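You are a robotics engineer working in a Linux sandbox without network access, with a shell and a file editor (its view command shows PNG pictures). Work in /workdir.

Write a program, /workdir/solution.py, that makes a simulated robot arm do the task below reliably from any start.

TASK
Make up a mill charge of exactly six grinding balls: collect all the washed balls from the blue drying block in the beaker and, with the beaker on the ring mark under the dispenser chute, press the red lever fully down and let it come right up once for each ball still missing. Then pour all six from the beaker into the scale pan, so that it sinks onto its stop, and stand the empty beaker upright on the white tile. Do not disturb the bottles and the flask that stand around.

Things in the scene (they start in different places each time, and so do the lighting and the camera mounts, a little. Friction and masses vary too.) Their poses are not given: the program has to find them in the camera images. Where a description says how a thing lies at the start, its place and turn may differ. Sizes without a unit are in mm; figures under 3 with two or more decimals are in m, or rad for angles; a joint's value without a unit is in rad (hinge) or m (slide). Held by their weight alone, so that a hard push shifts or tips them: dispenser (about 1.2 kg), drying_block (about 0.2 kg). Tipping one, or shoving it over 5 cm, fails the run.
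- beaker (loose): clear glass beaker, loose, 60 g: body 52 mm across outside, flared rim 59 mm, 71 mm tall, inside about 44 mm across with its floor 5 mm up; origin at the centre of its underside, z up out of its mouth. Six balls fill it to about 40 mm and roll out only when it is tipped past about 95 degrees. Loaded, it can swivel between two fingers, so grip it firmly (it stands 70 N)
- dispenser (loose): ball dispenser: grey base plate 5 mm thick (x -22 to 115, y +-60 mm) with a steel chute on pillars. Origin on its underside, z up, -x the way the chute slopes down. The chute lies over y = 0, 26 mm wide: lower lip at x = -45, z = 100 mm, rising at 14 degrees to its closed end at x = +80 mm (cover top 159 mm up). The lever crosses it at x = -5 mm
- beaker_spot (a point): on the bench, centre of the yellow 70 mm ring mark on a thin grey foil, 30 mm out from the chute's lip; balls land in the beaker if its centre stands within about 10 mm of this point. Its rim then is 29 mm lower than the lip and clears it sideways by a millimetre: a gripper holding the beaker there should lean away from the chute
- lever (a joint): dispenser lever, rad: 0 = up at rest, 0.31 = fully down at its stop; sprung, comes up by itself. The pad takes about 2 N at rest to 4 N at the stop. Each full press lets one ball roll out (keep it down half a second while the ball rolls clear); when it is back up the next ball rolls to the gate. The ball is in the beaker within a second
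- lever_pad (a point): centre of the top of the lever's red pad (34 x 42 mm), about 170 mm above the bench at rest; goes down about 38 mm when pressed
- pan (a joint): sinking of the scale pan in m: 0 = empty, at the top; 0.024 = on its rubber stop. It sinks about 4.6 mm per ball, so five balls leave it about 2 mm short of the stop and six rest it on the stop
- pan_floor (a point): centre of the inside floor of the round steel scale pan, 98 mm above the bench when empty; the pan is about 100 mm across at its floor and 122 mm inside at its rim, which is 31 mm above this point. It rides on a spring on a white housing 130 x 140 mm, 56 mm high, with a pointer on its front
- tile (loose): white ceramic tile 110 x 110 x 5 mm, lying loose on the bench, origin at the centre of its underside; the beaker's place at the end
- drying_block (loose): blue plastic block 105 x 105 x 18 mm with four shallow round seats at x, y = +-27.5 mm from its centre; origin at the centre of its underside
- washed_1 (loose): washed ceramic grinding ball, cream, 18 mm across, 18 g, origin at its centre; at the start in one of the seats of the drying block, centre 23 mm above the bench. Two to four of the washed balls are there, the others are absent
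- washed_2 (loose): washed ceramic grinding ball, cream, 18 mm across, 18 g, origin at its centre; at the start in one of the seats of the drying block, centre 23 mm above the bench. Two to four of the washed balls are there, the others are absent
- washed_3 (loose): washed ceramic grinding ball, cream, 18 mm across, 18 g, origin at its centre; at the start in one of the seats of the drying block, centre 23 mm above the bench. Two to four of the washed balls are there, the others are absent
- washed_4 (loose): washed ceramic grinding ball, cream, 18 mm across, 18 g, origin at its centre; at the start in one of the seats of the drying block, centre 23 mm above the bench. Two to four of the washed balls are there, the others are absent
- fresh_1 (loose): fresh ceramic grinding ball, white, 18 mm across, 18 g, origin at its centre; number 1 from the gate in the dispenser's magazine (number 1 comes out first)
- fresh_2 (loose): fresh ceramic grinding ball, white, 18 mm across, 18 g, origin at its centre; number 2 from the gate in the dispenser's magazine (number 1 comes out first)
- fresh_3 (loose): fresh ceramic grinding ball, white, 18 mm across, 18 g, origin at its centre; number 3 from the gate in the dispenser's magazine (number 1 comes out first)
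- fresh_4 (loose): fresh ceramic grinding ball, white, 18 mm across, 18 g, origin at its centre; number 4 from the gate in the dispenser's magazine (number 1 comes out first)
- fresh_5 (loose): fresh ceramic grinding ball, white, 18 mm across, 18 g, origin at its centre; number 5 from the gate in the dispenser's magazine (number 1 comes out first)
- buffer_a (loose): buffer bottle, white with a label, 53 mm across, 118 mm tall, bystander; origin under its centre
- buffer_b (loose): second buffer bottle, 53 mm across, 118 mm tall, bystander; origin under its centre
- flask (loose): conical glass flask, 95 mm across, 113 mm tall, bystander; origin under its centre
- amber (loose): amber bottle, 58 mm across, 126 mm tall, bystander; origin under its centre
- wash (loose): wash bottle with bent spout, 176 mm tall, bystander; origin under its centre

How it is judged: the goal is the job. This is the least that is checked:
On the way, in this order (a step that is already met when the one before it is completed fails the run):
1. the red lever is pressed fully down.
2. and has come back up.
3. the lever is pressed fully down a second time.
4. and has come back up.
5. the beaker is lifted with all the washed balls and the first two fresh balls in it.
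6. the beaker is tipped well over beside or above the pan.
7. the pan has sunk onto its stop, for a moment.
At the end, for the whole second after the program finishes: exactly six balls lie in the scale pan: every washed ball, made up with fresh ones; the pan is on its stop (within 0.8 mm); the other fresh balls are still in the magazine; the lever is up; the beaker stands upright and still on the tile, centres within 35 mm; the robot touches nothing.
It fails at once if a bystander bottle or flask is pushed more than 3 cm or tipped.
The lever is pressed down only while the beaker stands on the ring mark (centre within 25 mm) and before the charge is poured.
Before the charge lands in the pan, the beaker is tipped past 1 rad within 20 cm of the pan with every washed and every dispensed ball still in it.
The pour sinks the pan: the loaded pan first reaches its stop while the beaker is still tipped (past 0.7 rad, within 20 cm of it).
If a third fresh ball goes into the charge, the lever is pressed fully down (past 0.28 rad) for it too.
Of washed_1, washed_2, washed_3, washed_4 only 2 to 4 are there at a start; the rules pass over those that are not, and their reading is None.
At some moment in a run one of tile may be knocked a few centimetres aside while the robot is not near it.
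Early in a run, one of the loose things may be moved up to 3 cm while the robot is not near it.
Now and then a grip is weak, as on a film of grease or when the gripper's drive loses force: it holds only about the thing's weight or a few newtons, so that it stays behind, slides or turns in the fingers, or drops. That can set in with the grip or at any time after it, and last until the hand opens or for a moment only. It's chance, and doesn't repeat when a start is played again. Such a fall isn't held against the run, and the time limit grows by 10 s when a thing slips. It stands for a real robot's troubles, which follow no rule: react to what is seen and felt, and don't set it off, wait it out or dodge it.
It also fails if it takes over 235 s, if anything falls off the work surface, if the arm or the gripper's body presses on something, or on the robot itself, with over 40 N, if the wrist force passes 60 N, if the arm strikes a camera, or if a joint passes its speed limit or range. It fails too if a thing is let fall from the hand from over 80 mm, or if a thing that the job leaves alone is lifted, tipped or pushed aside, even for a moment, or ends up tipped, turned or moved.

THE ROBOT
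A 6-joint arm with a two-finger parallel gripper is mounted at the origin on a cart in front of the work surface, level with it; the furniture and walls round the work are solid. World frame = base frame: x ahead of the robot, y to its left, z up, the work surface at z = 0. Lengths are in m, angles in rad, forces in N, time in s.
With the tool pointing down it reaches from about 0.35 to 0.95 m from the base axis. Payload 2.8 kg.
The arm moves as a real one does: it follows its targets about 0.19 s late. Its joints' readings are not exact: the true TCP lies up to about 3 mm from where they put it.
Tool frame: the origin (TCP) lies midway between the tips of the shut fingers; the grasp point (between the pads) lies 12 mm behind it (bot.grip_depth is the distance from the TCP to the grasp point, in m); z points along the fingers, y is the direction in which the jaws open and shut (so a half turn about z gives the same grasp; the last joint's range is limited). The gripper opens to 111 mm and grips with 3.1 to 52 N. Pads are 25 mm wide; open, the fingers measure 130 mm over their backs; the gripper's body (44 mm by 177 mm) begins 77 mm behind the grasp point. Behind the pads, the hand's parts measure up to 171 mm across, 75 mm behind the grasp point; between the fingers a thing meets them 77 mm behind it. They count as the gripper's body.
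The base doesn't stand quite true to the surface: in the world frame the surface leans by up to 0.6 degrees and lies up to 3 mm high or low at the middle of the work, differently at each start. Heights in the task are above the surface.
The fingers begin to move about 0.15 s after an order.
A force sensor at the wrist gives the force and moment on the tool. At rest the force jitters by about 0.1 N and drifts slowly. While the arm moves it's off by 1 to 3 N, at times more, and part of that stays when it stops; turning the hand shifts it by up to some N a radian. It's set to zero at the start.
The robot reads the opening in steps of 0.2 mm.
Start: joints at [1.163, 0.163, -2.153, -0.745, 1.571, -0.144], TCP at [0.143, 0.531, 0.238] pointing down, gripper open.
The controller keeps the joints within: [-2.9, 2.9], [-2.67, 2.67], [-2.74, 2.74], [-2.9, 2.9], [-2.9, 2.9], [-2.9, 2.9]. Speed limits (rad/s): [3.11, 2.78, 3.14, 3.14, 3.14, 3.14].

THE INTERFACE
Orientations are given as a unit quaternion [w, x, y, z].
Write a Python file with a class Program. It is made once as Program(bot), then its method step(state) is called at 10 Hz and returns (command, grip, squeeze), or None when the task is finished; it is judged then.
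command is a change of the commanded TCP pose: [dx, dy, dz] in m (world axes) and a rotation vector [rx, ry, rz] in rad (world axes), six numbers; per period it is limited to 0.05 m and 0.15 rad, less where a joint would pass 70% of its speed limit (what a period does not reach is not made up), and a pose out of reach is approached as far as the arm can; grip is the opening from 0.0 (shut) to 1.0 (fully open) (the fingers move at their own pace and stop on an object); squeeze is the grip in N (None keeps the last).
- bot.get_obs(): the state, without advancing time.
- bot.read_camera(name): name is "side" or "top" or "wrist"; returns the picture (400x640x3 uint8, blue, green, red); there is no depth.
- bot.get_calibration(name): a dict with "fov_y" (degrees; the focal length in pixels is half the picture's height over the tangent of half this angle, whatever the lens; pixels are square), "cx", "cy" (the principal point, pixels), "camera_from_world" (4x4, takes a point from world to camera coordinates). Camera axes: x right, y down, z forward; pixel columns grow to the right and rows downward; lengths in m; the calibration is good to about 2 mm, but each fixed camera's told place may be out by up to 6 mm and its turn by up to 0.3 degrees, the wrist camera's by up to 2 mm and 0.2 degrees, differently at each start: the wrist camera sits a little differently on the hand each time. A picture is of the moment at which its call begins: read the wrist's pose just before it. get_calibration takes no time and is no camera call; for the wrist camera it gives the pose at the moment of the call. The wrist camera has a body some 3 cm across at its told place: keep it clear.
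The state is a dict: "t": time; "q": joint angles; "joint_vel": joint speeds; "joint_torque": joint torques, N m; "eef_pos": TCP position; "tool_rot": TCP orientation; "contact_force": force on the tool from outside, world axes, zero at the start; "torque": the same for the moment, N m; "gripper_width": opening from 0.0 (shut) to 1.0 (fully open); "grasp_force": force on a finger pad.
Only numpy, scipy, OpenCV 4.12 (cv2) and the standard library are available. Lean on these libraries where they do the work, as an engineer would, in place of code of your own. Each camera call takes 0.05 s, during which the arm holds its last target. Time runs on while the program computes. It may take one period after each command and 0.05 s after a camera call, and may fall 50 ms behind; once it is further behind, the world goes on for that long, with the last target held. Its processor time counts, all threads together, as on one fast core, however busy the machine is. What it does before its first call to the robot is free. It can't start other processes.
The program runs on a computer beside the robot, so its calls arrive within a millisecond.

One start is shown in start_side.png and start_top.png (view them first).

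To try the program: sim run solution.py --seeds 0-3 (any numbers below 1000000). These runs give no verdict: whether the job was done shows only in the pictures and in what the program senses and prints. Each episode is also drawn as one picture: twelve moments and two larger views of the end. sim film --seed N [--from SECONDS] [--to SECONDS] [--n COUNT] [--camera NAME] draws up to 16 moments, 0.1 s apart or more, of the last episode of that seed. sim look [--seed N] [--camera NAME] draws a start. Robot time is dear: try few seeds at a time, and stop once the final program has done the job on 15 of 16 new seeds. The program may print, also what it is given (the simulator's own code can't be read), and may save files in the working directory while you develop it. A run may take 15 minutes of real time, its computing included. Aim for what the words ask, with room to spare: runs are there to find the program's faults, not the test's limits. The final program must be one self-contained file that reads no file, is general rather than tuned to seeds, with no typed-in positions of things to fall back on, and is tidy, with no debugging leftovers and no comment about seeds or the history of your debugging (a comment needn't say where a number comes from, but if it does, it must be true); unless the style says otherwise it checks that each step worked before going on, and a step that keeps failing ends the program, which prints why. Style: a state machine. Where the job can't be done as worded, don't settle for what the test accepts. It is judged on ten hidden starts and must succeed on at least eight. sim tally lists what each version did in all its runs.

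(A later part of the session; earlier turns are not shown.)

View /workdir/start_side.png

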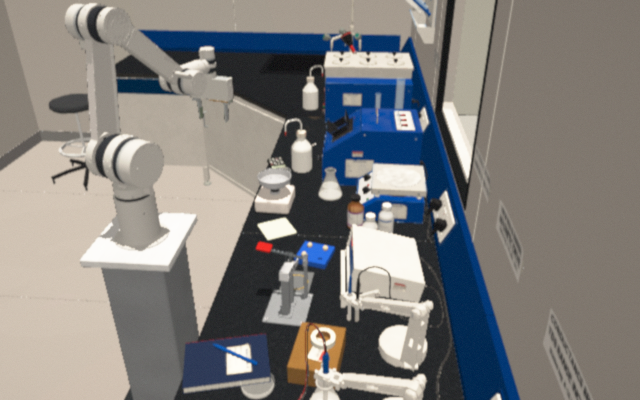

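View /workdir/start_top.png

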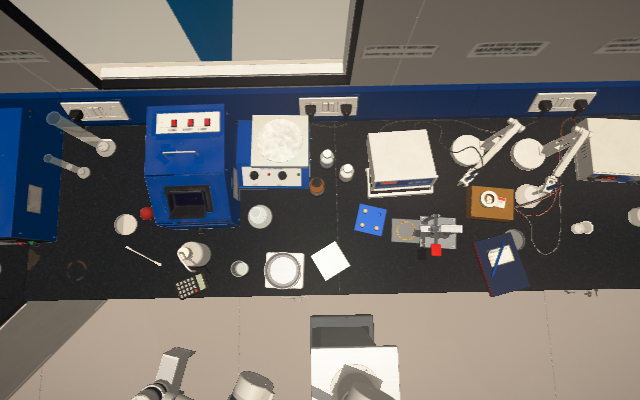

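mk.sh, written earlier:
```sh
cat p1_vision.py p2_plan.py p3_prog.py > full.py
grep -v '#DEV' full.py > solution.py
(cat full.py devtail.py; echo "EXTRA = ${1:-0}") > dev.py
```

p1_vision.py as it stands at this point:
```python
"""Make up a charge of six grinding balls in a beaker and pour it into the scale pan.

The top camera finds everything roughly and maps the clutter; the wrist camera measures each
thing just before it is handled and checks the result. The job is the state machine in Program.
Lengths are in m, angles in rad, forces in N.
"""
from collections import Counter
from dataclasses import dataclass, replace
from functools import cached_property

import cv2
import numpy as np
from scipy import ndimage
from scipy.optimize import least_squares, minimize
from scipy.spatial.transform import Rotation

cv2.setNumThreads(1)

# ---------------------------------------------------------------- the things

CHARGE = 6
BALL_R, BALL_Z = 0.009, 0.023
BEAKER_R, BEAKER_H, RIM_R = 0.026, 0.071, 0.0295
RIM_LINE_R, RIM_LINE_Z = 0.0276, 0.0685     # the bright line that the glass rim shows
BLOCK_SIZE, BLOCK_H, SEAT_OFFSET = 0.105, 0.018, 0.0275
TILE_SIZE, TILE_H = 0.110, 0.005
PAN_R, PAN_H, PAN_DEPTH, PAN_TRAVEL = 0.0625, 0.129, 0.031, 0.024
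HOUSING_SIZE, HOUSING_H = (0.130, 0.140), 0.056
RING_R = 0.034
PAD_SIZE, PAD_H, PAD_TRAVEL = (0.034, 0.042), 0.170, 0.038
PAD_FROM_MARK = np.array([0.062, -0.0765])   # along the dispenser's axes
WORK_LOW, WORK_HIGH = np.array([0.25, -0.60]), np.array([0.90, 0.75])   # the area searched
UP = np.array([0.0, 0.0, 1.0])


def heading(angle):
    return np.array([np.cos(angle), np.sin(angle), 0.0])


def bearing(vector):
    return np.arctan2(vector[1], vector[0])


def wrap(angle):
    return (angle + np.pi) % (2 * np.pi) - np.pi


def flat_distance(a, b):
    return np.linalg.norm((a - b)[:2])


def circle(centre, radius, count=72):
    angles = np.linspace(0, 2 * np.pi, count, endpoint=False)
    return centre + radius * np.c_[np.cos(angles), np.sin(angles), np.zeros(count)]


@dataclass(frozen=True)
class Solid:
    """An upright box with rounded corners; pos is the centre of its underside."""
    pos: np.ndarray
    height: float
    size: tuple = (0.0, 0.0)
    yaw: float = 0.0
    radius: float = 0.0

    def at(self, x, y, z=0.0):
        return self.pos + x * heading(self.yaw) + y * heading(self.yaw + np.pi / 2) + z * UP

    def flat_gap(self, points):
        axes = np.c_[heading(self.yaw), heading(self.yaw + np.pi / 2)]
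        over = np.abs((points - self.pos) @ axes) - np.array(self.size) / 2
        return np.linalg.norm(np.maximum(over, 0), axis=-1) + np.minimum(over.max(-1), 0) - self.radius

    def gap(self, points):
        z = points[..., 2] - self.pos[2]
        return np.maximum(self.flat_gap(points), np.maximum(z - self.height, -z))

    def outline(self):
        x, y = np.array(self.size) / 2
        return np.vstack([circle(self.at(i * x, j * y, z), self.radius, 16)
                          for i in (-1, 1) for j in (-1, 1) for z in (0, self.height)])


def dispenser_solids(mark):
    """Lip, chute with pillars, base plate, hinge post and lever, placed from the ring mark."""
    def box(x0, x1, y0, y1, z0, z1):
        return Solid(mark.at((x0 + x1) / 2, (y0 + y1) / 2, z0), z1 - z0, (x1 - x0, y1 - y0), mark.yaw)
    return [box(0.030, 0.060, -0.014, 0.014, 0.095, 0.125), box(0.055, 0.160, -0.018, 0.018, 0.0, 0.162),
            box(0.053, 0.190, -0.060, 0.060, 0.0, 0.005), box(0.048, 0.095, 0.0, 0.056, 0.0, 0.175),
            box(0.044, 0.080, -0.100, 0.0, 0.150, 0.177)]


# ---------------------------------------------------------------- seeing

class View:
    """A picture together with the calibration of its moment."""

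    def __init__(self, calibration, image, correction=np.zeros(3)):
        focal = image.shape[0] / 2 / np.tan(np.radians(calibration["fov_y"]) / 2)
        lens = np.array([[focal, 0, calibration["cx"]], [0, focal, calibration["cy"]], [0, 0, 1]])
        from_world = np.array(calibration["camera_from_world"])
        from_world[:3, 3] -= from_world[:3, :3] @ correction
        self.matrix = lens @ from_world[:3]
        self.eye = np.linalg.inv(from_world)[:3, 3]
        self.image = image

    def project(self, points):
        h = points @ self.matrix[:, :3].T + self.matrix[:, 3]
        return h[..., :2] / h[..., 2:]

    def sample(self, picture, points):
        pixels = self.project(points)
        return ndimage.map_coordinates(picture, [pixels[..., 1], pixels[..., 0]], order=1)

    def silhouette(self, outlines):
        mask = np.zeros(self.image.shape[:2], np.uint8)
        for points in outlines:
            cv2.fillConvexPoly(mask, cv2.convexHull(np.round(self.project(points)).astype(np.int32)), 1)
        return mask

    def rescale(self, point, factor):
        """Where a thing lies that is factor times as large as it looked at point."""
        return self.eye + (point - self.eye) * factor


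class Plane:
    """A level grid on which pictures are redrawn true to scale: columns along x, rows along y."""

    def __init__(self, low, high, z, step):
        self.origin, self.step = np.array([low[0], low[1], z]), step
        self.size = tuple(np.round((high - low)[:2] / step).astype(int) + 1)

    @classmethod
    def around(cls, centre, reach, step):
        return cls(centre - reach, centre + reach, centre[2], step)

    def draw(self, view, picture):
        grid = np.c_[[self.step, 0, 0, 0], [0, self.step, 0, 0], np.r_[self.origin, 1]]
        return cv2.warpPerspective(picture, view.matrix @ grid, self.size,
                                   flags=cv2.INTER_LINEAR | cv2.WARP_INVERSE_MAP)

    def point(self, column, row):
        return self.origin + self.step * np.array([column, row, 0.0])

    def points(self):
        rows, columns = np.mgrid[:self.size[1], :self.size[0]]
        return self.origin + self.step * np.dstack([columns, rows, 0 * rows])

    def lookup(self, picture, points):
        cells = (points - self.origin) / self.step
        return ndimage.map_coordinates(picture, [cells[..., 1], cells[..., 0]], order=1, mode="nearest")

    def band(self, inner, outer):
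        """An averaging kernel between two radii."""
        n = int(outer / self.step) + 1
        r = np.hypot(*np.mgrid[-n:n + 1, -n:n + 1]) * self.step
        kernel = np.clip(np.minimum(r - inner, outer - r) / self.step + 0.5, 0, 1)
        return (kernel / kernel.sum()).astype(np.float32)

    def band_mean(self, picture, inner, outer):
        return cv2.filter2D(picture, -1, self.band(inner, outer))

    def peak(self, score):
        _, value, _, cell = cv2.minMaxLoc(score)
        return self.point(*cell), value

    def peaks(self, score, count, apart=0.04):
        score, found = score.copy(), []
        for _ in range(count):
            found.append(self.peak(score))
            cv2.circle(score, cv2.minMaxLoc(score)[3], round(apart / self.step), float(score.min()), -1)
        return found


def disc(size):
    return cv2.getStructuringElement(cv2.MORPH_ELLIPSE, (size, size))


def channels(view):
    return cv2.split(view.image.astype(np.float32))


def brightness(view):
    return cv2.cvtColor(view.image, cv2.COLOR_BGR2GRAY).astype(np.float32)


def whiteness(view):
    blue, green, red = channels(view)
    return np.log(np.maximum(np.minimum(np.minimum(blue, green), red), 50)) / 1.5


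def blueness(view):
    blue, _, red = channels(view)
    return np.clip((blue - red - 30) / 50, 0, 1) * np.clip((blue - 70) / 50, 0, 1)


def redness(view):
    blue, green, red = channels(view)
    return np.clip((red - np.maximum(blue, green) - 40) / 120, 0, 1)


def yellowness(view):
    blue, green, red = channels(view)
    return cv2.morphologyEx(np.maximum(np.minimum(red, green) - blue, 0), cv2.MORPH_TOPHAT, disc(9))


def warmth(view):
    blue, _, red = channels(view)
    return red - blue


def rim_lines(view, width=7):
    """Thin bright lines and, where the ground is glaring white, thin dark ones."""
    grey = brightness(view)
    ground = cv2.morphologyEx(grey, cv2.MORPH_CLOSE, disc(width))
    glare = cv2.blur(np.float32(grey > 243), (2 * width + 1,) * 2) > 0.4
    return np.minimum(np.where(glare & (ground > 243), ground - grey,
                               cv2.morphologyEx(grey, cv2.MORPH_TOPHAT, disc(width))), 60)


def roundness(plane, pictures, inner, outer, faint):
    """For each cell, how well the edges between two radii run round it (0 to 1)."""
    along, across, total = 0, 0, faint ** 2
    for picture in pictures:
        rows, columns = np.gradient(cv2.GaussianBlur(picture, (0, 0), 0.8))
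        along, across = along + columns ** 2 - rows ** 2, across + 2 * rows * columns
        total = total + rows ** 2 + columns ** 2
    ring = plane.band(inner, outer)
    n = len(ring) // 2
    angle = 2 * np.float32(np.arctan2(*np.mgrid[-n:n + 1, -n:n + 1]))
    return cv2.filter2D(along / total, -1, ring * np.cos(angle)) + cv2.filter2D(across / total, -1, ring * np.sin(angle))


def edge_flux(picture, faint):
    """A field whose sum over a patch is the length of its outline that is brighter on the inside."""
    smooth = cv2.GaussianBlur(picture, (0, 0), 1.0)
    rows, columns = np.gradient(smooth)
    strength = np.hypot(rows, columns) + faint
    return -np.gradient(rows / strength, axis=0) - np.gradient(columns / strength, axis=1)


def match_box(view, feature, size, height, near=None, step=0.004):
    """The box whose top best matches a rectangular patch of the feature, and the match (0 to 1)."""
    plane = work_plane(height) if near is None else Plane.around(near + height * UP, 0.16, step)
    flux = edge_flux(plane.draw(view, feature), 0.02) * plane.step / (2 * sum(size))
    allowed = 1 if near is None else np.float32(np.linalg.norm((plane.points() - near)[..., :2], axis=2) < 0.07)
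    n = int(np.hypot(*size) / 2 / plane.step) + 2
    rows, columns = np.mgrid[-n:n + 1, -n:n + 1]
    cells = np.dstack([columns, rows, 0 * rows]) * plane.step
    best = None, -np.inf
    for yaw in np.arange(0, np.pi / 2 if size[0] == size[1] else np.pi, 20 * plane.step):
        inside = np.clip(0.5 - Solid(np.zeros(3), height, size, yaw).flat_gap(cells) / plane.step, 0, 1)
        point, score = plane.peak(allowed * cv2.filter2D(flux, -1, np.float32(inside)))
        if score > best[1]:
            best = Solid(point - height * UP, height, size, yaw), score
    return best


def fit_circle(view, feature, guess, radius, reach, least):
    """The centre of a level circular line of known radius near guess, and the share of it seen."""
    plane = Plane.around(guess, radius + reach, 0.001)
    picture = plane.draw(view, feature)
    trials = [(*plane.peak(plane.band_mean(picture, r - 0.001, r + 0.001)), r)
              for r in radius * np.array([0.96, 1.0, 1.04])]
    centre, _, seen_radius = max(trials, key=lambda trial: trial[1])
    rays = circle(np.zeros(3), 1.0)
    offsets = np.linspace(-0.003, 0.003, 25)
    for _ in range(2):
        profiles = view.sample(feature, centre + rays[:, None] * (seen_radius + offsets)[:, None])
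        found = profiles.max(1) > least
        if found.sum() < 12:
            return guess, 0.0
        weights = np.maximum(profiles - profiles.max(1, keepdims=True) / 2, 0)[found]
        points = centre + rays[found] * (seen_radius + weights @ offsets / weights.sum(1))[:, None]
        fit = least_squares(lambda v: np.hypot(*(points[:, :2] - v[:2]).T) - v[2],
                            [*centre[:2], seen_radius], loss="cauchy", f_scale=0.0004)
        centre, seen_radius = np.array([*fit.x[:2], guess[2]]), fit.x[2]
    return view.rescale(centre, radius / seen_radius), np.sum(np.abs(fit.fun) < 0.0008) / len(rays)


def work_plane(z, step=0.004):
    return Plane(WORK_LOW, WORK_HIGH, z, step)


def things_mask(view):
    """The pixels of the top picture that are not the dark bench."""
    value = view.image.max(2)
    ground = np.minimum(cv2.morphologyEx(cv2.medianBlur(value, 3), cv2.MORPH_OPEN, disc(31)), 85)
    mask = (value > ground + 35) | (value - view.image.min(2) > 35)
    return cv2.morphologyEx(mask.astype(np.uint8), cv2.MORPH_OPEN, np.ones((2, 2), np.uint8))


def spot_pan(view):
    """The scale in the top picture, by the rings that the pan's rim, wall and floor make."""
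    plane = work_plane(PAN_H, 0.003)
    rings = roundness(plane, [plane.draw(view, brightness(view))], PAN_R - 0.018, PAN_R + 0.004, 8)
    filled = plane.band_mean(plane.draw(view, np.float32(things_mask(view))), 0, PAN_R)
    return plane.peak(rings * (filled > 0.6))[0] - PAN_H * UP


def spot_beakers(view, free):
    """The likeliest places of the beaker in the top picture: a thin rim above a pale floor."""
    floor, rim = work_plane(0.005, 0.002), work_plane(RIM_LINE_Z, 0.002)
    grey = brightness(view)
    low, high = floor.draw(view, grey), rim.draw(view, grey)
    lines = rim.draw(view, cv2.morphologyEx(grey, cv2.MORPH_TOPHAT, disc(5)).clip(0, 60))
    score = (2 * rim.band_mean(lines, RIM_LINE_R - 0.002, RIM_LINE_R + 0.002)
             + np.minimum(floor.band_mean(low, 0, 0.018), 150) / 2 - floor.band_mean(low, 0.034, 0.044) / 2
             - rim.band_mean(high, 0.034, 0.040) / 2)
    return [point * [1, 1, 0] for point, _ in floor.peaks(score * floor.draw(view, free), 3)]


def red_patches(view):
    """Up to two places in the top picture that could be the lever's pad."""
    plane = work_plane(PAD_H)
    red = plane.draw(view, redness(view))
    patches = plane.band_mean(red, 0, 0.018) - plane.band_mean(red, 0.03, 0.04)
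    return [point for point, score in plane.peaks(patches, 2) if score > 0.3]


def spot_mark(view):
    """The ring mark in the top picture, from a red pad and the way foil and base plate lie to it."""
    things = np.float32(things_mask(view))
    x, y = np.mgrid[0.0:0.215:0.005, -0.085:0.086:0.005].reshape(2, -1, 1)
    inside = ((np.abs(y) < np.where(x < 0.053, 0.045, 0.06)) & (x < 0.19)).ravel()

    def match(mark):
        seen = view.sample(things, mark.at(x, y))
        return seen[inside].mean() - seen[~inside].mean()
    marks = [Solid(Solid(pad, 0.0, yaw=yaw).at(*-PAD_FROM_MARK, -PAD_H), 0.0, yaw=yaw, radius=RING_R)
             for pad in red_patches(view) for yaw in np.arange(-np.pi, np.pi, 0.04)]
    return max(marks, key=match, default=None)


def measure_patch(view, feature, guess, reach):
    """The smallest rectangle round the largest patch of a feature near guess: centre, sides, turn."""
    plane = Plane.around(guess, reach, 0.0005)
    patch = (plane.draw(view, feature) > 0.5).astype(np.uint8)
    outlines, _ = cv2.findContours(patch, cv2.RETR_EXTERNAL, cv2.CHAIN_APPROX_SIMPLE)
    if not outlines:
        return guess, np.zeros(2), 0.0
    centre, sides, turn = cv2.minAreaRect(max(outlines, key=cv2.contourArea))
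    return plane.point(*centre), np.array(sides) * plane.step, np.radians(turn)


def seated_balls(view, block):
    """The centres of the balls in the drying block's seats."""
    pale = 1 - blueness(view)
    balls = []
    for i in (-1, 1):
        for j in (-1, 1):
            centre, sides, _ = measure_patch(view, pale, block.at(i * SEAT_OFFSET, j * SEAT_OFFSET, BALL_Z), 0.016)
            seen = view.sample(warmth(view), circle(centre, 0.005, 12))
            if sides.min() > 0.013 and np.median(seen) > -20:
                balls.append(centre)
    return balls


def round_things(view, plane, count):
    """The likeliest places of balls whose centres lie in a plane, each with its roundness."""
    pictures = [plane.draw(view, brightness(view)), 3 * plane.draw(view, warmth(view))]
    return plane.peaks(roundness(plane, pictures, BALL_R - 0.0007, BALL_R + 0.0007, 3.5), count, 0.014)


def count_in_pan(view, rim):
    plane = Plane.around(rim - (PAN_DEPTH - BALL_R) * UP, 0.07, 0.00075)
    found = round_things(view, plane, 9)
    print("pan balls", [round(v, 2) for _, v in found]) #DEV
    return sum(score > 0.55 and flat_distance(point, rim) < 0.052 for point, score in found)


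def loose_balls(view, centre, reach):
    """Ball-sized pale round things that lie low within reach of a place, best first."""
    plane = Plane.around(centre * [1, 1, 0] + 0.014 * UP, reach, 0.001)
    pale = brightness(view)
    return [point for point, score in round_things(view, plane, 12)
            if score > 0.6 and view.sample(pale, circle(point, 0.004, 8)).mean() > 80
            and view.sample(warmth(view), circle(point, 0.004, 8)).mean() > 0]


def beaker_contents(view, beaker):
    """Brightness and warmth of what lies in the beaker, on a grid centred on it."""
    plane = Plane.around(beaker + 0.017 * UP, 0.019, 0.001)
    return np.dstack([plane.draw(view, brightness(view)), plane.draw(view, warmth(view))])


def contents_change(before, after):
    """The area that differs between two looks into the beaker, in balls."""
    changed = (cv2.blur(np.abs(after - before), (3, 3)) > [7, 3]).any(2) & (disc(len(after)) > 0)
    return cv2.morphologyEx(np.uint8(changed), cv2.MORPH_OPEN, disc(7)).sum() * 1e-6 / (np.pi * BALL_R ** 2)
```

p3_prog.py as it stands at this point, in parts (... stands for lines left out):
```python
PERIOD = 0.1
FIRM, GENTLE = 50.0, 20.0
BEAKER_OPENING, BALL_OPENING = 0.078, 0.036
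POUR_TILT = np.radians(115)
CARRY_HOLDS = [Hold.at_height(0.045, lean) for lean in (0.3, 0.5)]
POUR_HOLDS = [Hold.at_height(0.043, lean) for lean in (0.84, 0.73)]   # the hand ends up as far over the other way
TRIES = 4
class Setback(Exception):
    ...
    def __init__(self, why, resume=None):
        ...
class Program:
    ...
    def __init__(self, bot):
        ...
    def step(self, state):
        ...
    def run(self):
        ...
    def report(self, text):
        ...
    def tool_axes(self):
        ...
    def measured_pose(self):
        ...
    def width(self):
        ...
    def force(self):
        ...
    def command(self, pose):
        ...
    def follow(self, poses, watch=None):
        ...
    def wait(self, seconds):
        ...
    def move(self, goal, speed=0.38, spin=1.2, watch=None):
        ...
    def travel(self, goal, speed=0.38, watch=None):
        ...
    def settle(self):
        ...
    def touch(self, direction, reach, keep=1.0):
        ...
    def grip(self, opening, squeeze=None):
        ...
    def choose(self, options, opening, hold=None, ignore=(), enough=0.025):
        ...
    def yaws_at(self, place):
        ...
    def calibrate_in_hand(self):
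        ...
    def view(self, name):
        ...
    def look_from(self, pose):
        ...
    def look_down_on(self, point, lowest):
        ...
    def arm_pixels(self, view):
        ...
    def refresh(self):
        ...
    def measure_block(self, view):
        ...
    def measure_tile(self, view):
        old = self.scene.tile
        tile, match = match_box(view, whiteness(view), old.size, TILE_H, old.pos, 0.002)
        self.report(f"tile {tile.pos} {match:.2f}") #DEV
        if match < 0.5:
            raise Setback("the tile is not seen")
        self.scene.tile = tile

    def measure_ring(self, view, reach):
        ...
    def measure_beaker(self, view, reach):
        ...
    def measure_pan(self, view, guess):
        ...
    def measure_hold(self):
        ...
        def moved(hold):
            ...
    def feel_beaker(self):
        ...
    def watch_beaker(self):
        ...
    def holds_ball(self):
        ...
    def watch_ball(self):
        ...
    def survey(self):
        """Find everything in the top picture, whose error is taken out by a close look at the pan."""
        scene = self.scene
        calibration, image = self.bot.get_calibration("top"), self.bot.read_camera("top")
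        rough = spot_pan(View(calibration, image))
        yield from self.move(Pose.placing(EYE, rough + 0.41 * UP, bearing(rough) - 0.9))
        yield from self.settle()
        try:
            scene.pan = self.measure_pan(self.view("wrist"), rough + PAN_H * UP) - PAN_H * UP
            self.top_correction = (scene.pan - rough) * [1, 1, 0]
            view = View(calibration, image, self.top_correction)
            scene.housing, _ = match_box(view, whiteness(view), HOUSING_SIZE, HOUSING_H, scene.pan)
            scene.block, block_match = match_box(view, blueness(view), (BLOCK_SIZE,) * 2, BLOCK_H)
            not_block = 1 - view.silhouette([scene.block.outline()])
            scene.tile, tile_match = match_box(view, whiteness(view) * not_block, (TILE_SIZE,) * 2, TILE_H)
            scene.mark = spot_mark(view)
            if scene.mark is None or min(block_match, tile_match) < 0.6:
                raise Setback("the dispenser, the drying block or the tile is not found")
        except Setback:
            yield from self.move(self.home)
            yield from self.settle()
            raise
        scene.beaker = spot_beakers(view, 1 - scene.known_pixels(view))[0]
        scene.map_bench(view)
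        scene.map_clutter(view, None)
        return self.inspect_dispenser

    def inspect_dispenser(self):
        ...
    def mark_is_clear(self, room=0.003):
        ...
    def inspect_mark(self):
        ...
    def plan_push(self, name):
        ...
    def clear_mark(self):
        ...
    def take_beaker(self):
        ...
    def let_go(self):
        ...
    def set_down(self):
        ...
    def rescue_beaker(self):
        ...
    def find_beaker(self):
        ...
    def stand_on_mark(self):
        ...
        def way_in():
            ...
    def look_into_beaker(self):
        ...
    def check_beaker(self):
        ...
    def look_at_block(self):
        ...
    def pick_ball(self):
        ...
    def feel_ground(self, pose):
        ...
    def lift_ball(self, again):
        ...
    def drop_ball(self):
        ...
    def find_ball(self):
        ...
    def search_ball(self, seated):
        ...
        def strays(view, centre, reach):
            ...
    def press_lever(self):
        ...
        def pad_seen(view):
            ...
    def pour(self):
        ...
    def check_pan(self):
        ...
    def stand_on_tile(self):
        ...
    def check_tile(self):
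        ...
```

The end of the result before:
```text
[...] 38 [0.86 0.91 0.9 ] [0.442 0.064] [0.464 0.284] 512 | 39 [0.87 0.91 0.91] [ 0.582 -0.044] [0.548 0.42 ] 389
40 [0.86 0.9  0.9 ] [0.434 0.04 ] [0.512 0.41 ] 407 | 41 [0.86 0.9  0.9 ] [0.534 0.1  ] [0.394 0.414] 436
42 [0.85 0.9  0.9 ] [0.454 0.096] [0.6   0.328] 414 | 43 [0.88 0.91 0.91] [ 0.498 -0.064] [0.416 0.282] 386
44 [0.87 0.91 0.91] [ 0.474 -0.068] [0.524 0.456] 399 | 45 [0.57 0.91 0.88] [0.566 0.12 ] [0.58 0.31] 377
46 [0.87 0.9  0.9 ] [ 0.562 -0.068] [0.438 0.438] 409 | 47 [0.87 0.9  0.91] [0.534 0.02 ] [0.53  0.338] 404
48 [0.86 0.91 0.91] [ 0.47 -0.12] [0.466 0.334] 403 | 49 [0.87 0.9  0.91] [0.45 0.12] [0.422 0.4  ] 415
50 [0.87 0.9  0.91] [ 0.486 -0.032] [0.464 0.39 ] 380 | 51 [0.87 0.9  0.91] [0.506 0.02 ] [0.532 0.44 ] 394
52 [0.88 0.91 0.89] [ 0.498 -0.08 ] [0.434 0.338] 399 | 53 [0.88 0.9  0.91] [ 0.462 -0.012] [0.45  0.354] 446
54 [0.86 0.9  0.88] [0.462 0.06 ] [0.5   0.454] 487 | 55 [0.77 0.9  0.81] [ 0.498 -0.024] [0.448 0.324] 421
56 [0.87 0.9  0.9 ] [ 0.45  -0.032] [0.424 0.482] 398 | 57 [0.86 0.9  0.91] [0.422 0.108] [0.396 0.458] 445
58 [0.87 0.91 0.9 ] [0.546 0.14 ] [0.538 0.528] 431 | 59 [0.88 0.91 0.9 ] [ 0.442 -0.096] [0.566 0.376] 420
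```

```bash
cd /workdir; sed -i 's/near=None, step=0.004)/near=None, within=0.07, step=0.004)/; s/axis=2) < 0.07)/axis=2) < within)/' p1_vision.py; sed -i 's/HOUSING_H, scene.pan)/HOUSING_H, scene.pan, 0.008)/; s/TILE_H, old.pos, 0.002)/TILE_H, old.pos, step=0.002)/' p3_prog.py; sh mk.sh; rm d/run_1799224629812.pkl; time sim run dev.py --seeds 28,11,6,37
```

```text
seed 28: stopped at 11.63 s: the force at the wrist passed 60 N (11.63 s, 0.38 s of it while the program computed)
  peaks (forces smoothed over 0.04 s; joint_speed as a share of its limit): {'wrist_N': 67.58, 'joint_speed': 0.38}
  printed:
    id 1799225576498
       0.0 s  survey
       2.8 s  pan [0.4876 0.1928 0.1269] 0.97
       2.8 s  inspect_dispenser
       5.2 s  ring [ 0.5019 -0.1897  0.0019] 0.38
       5.2 s  inspect_mark
       6.6 s  block [ 0.5118 -0.1525  0.018 ] [0.1064 0.107 ]
       6.6 s  place room (array([ 0.5004, -0.1934,  0.0019]), np.float64(-0.03603782409877941))
       6.6 s  setback: something lies on the ring mark
       6.6 s  clear_mark
       6.6 s  push [(np.float64(-0.046), np.float64(1.225050373010924), -0.35, array([0.3389, 0.9408, 0.    ]), np.float64(0.044000000000000004))]
seed 11: ran (40.9 s)
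  peaks (forces smoothed over 0.04 s; joint_speed as a share of its limit): {'wrist_N': 1.09, 'joint_speed': 0.27}
  printed:
    id 1799225576603
       0.0 s  survey
       5.0 s  pan [ 0.7505 -0.3727  0.1335] 0.15
       9.9 s  setback: the scale pan is not seen
       9.9 s  survey
      14.8 s  pan [ 0.7511 -0.3741  0.1377] 0.15
      19.8 s  setback: the scale pan is not seen
      19.8 s  survey
      24.8 s  pan [ 0.7506 -0.373   0.1379] 0.12
      29.7 s  setback: the scale pan is not seen
      29.7 s  survey
      34.6 s  pan [ 0.751  -0.3743  0.1374] 0.17
      39.6 s  giving up after 4 tries: the scale pan is not seen
seed 6: ran (139.91 s, 0.76 s of it while the program computed)
  peaks (forces smoothed over 0.04 s; joint_speed as a share of its limit): {'wrist_N': 17.09, 'joint_speed': 0.44}
  printed:
    id 1799225576391
       0.0 s  survey
       2.9 s  pan [0.5575 0.2133 0.1297] 0.90
       2.9 s  inspect_dispenser
       5.3 s  ring [ 0.4602 -0.1558  0.0071] 1.00
       5.3 s  inspect_mark
       5.3 s  place room (array([ 0.4602, -0.1558,  0.0071]), np.float64(0.12248916189156525))
       5.3 s  take_beaker
       8.3 s  beaker [0.6023 0.3411 0.0736] 1.00
       8.3 s  the tile has moved
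       8.3 s  grasp room 16 yaw 1.31
       8.3 s  grasp room -2 yaw 1.31
      16.2 s  width 0.0531 f 50
      17.3 s  stand_on_mark
      17.3 s  room 18 yaw -1.31 lean 0.30
      23.5 s  ring [ 0.459  -0.155   0.0072] 1.00
      23.5 s  room 18 yaw -1.31 lean 0.30
      28.4 s  down [ 0.4611 -0.1572  0.0081] [ 0.4616 -0.1602  0.0415]
      29.7 s  check_beaker
      30.9 s  beaker [ 0.4622 -0.1538  0.076 ] 1.00
      30.9 s  off [0.002  0.0021 0.0004] change False
      30.9 s  pick_ball
      32.6 s  block [0.6554 0.0278 0.018 ] [0.1062 0.1069]
      32.6 s  balls [array([0.6235, 0.0062, 0.0271]), array([0.6336, 0.0602, 0.0271])]
      32.6 s  room 33 yaw -2.09 lean 0.00
      37.4 s  ground [0.6245 0.006  0.0197] [0.6235 0.0062 0.0271]
      38.3 s  width 0.0166 f 20
      39.3 s  drop_ball
      39.3 s  room 20 yaw -1.61 lean 0.20
      43.2 s  check_beaker
      44.4 s  beaker [ 0.4622 -0.1538  0.0761] 1.00
      44.4 s  off [0.002  0.002  0.0005] change 1.1317684842090336
      44.4 s  1 in the beaker
      44.4 s  pick_ball
      46.1 s  block [0.6556 0.0281 0.0221] [0.1053 0.1053]
      46.1 s  balls [array([0.6335, 0.0596, 0.028 ])]
      46.1 s  room 34 yaw -1.83 lean 0.00
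      48.6 s  width 0.0166 f 20
      50.3 s  setback: the grip on the ball did not hold
      50.3 s  pick_ball
      51.9 s  block [0.657  0.0277 0.023 ] [0.1049 0.1051]
      51.9 s  balls [array([0.6354, 0.0596, 0.028 ])]
      51.9 s  room 33 yaw -1.83 lean 0.00
      54.4 s  width 0.0166 f 20
      55.4 s  drop_ball
      55.4 s  room 20 yaw -1.61 lean 0.20
      59.5 s  check_beaker
      60.7 s  beaker [ 0.4621 -0.1531  0.0761] 0.99
      60.7 s  off [0.0019 0.0027 0.0005] change 2.452165049119573
      60.7 s  2 in the beaker
      60.7 s  press_lever
      67.6 s  press 0.03790418290131227 [ 3.483  -1.5786  5.2329] [-0.002  -0.0019  0.    ]
      69.1 s  check_beaker
      71.5 s  beaker [ 0.462  -0.1524  0.0762] 1.00
      71.5 s  off [0.0018 0.0034 0.0006] change 1.9255783238278696
      71.5 s  3 in the beaker
      71.5 s  press_lever
      78.4 s  press 0.0378882226693421 [ 3.39   -1.1696  5.6882] [-0.0026 -0.002   0.    ]
      79.9 s  check_beaker
      82.4 s  beaker [ 0.4619 -0.1523  0.0759] 1.00
      82.4 s  off [0.0017 0.0035 0.0003] change 0.8055990946626802
      82.4 s  4 in the beaker
      82.4 s  press_lever
      89.3 s  press 0.03784212534380595 [ 3.2983 -1.5172  5.7963] [-0.0031 -0.0022  0.    ]
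      90.8 s  check_beaker
      93.2 s  beaker [ 0.4615 -0.1516  0.0766] 1.00
      93.2 s  off [0.0013 0.0042 0.0009] change 0.3183098861837907
      93.2 s  5 in the beaker
      93.2 s  press_lever
     100.0 s  press 0.03726545831177217 [ 1.0462 -0.6499  4.0222] [-0.004  -0.0024  0.    ]
     101.5 s  check_beaker
     104.0 s  beaker [ 0.4618 -0.151   0.0763] 0.99
     104.0 s  off [0.0016 0.0048 0.0007] change 0.6759172891803951
     104.0 s  6 in the beaker
     104.0 s  take_beaker
     104.5 s  beaker [ 0.4618 -0.151   0.0761] 0.97
     104.5 s  grasp room 38 yaw -1.61
     104.5 s  grasp room 38 yaw -1.61
     107.8 s  width 0.0504 f 46
     109.8 s  pour
     109.8 s  room 41 yaw -1.57 lean 0.84
     122.8 s  check_pan
     124.2 s  pan [0.5591 0.2139 0.1053] 0.89
    pan balls [0.97, 0.94, 0.86, 0.82, 0.81, 0.79, 0.49, 0.46, 0.43]
     124.2 s  6 balls seen in the pan, which has sunk 24.5 mm
     124.2 s  stand_on_tile
     125.8 s  tile [0.47 0.09 0.  ] 0.92
     125.8 s  room 21 yaw 1.57 lean 0.84
     135.1 s  down [0.4705 0.0899 0.0153] [0.4701 0.0983 0.0478]
     136.4 s  check_tile
     136.8 s  beaker [0.4709 0.087  0.0773] 0.83
     138.5 s  tile [0.468 0.088 0.   ] 0.92
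     138.5 s  beaker [0.4717 0.0857 0.0818] 0.64
     138.5 s  the beaker stands 4 mm from the tile's centre
     138.5 s  done: six balls in the pan, beaker on the tile
seed 37: ran (88.93 s, 0.58 s of it while the program computed)
  peaks (forces smoothed over 0.04 s; joint_speed as a share of its limit): {'wrist_N': 22.85, 'joint_speed': 0.49}
  printed:
    id 1799225576276
       0.0 s  survey
       2.8 s  pan [0.5501 0.2392 0.122 ] 0.81
       2.8 s  inspect_dispenser
       5.1 s  ring [ 0.4526 -0.1137  0.0026] 0.46
       5.1 s  inspect_mark
       6.4 s  tile [ 0.458 -0.062  0.   ] 0.89
       6.4 s  place room (array([ 0.4511, -0.1174,  0.0026]), np.float64(-0.02591775649387414))
       6.4 s  setback: something lies on the ring mark
       6.4 s  clear_mark
       6.4 s  push [(np.float64(-0.012), np.float64(1.2799999999999998), -0.35, array([0.2867, 0.958 , 0.    ]), np.float64(0.033)), (np.float64(-0.045), np.float64(-1.8615926535897929), 0.2, array([-0.958 ,  0.2867,  0.    ]), np.float64(0.075))]
      16.6 s  inspect_mark
      18.0 s  tile [ 0.4655 -0.0304  0.    ] 0.89
      18.0 s  place room (array([ 0.4511, -0.1174,  0.0026]), np.float64(0.006508813086861968))
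      18.0 s  take_beaker
      19.9 s  beaker [0.4022 0.3    0.0657] 1.00
      19.9 s  grasp room 27 yaw 0.79
      19.9 s  grasp room 41 yaw 0.79
      22.9 s  width 0.0528 f 50
      24.0 s  stand_on_mark
      24.0 s  room 18 yaw -1.37 lean 0.30
      30.0 s  ring [ 0.4521 -0.1125  0.003 ] 0.85
      30.0 s  room 18 yaw -1.37 lean 0.30
      34.4 s  down [ 0.452  -0.1173  0.002 ] [ 0.4524 -0.1205  0.0357]
      35.7 s  check_beaker
      36.9 s  beaker [ 0.4531 -0.1161  0.0715] 1.00
      36.9 s  off [ 0.0005 -0.0024  0.0004] change False
      36.9 s  pick_ball
      38.5 s  block [0.6171 0.0716 0.018 ] [0.105 0.105]
      38.5 s  balls [array([0.5905, 0.0439, 0.023 ]), array([0.5891, 0.0981, 0.023 ]), array([0.6448, 0.0453, 0.023 ]), array([0.6436, 0.0995, 0.023 ])]
      38.5 s  room 56 yaw -1.52 lean 0.00
      42.0 s  ground [0.5909 0.0443 0.0171] [0.5905 0.0439 0.023 ]
      42.9 s  width 0.0166 f 20
      43.9 s  drop_ball
      43.9 s  room 16 yaw -1.52 lean 0.20
      48.5 s  check_beaker
      50.4 s  beaker [ 0.4531 -0.1161  0.0715] 1.00
      50.4 s  off [ 0.0005 -0.0024  0.0004] change 1.1514172426154403
      50.4 s  1 in the beaker
      50.4 s  pick_ball
      52.0 s  block [0.6185 0.0718 0.018 ] [0.105 0.105]
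      52.0 s  balls [array([0.5899, 0.098 , 0.023 ]), array([0.6467, 0.0457, 0.023 ]), array([0.6442, 0.1003, 0.023 ])]
      52.0 s  room 22 yaw -1.52 lean 0.00
      54.5 s  width 0.0166 f 20
      55.5 s  drop_ball
      55.5 s  room 16 yaw -1.52 lean 0.20
      60.4 s  check_beaker
      62.3 s  beaker [ 0.4532 -0.1152  0.0717] 1.00
      62.3 s  off [ 0.0006 -0.0015  0.0005] change 2.562198096195451
      62.3 s  2 in the beaker
      62.3 s  pick_ball
      63.9 s  block [0.6192 0.0718 0.018 ] [0.105  0.1052]
      63.9 s  balls [array([0.5905, 0.0977, 0.0233]), array([0.645 , 0.1004, 0.0233])]
      63.9 s  room 29 yaw -1.52 lean 0.00
      66.2 s  width 0.0166 f 20
      67.2 s  drop_ball
      67.2 s  room 17 yaw -1.52 lean 0.20
      72.2 s  check_beaker
      74.1 s  beaker [ 0.4529 -0.1153  0.0715] 1.00
      74.1 s  off [ 0.0002 -0.0015  0.0004] change 1.072822208989813
      74.1 s  3 in the beaker
      74.1 s  pick_ball
      75.7 s  block [0.6201 0.0718 0.0183] [0.105  0.1049]
      75.7 s  balls [array([0.6463, 0.0998, 0.023 ])]
      75.7 s  room 33 yaw -0.26 lean 0.00
      79.4 s  width 0.0166 f 20
      80.4 s  drop_ball
      80.4 s  room 17 yaw -1.52 lean 0.20
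      85.6 s  check_beaker
      87.5 s  beaker [ 0.4529 -0.115   0.0716] 1.00
      87.5 s  off [ 0.0003 -0.0013  0.0005] change 3.430673217758633
      87.5 s  4 in the beaker
      87.5 s  press_lever
      87.5 s  setback: no way there for the arm
      87.5 s  press_lever
      87.5 s  setback: no way there for the arm
      87.5 s  press_lever
      87.5 s  setback: no way there for the arm
      87.5 s  press_lever
      87.5 s  giving up after 4 tries: no way there for the arm
seed 6 drawn, picture: /workdir/pics/film_10_6.png
seed 11 drawn, picture: /workdir/pics/film_10_11.png
seed 28 drawn, picture: /workdir/pics/film_10_28.png
seed 37 drawn, picture: /workdir/pics/film_10_37.png
4 run

real	3m20.202s
user	0m0.025s
sys	0m0.004s
```

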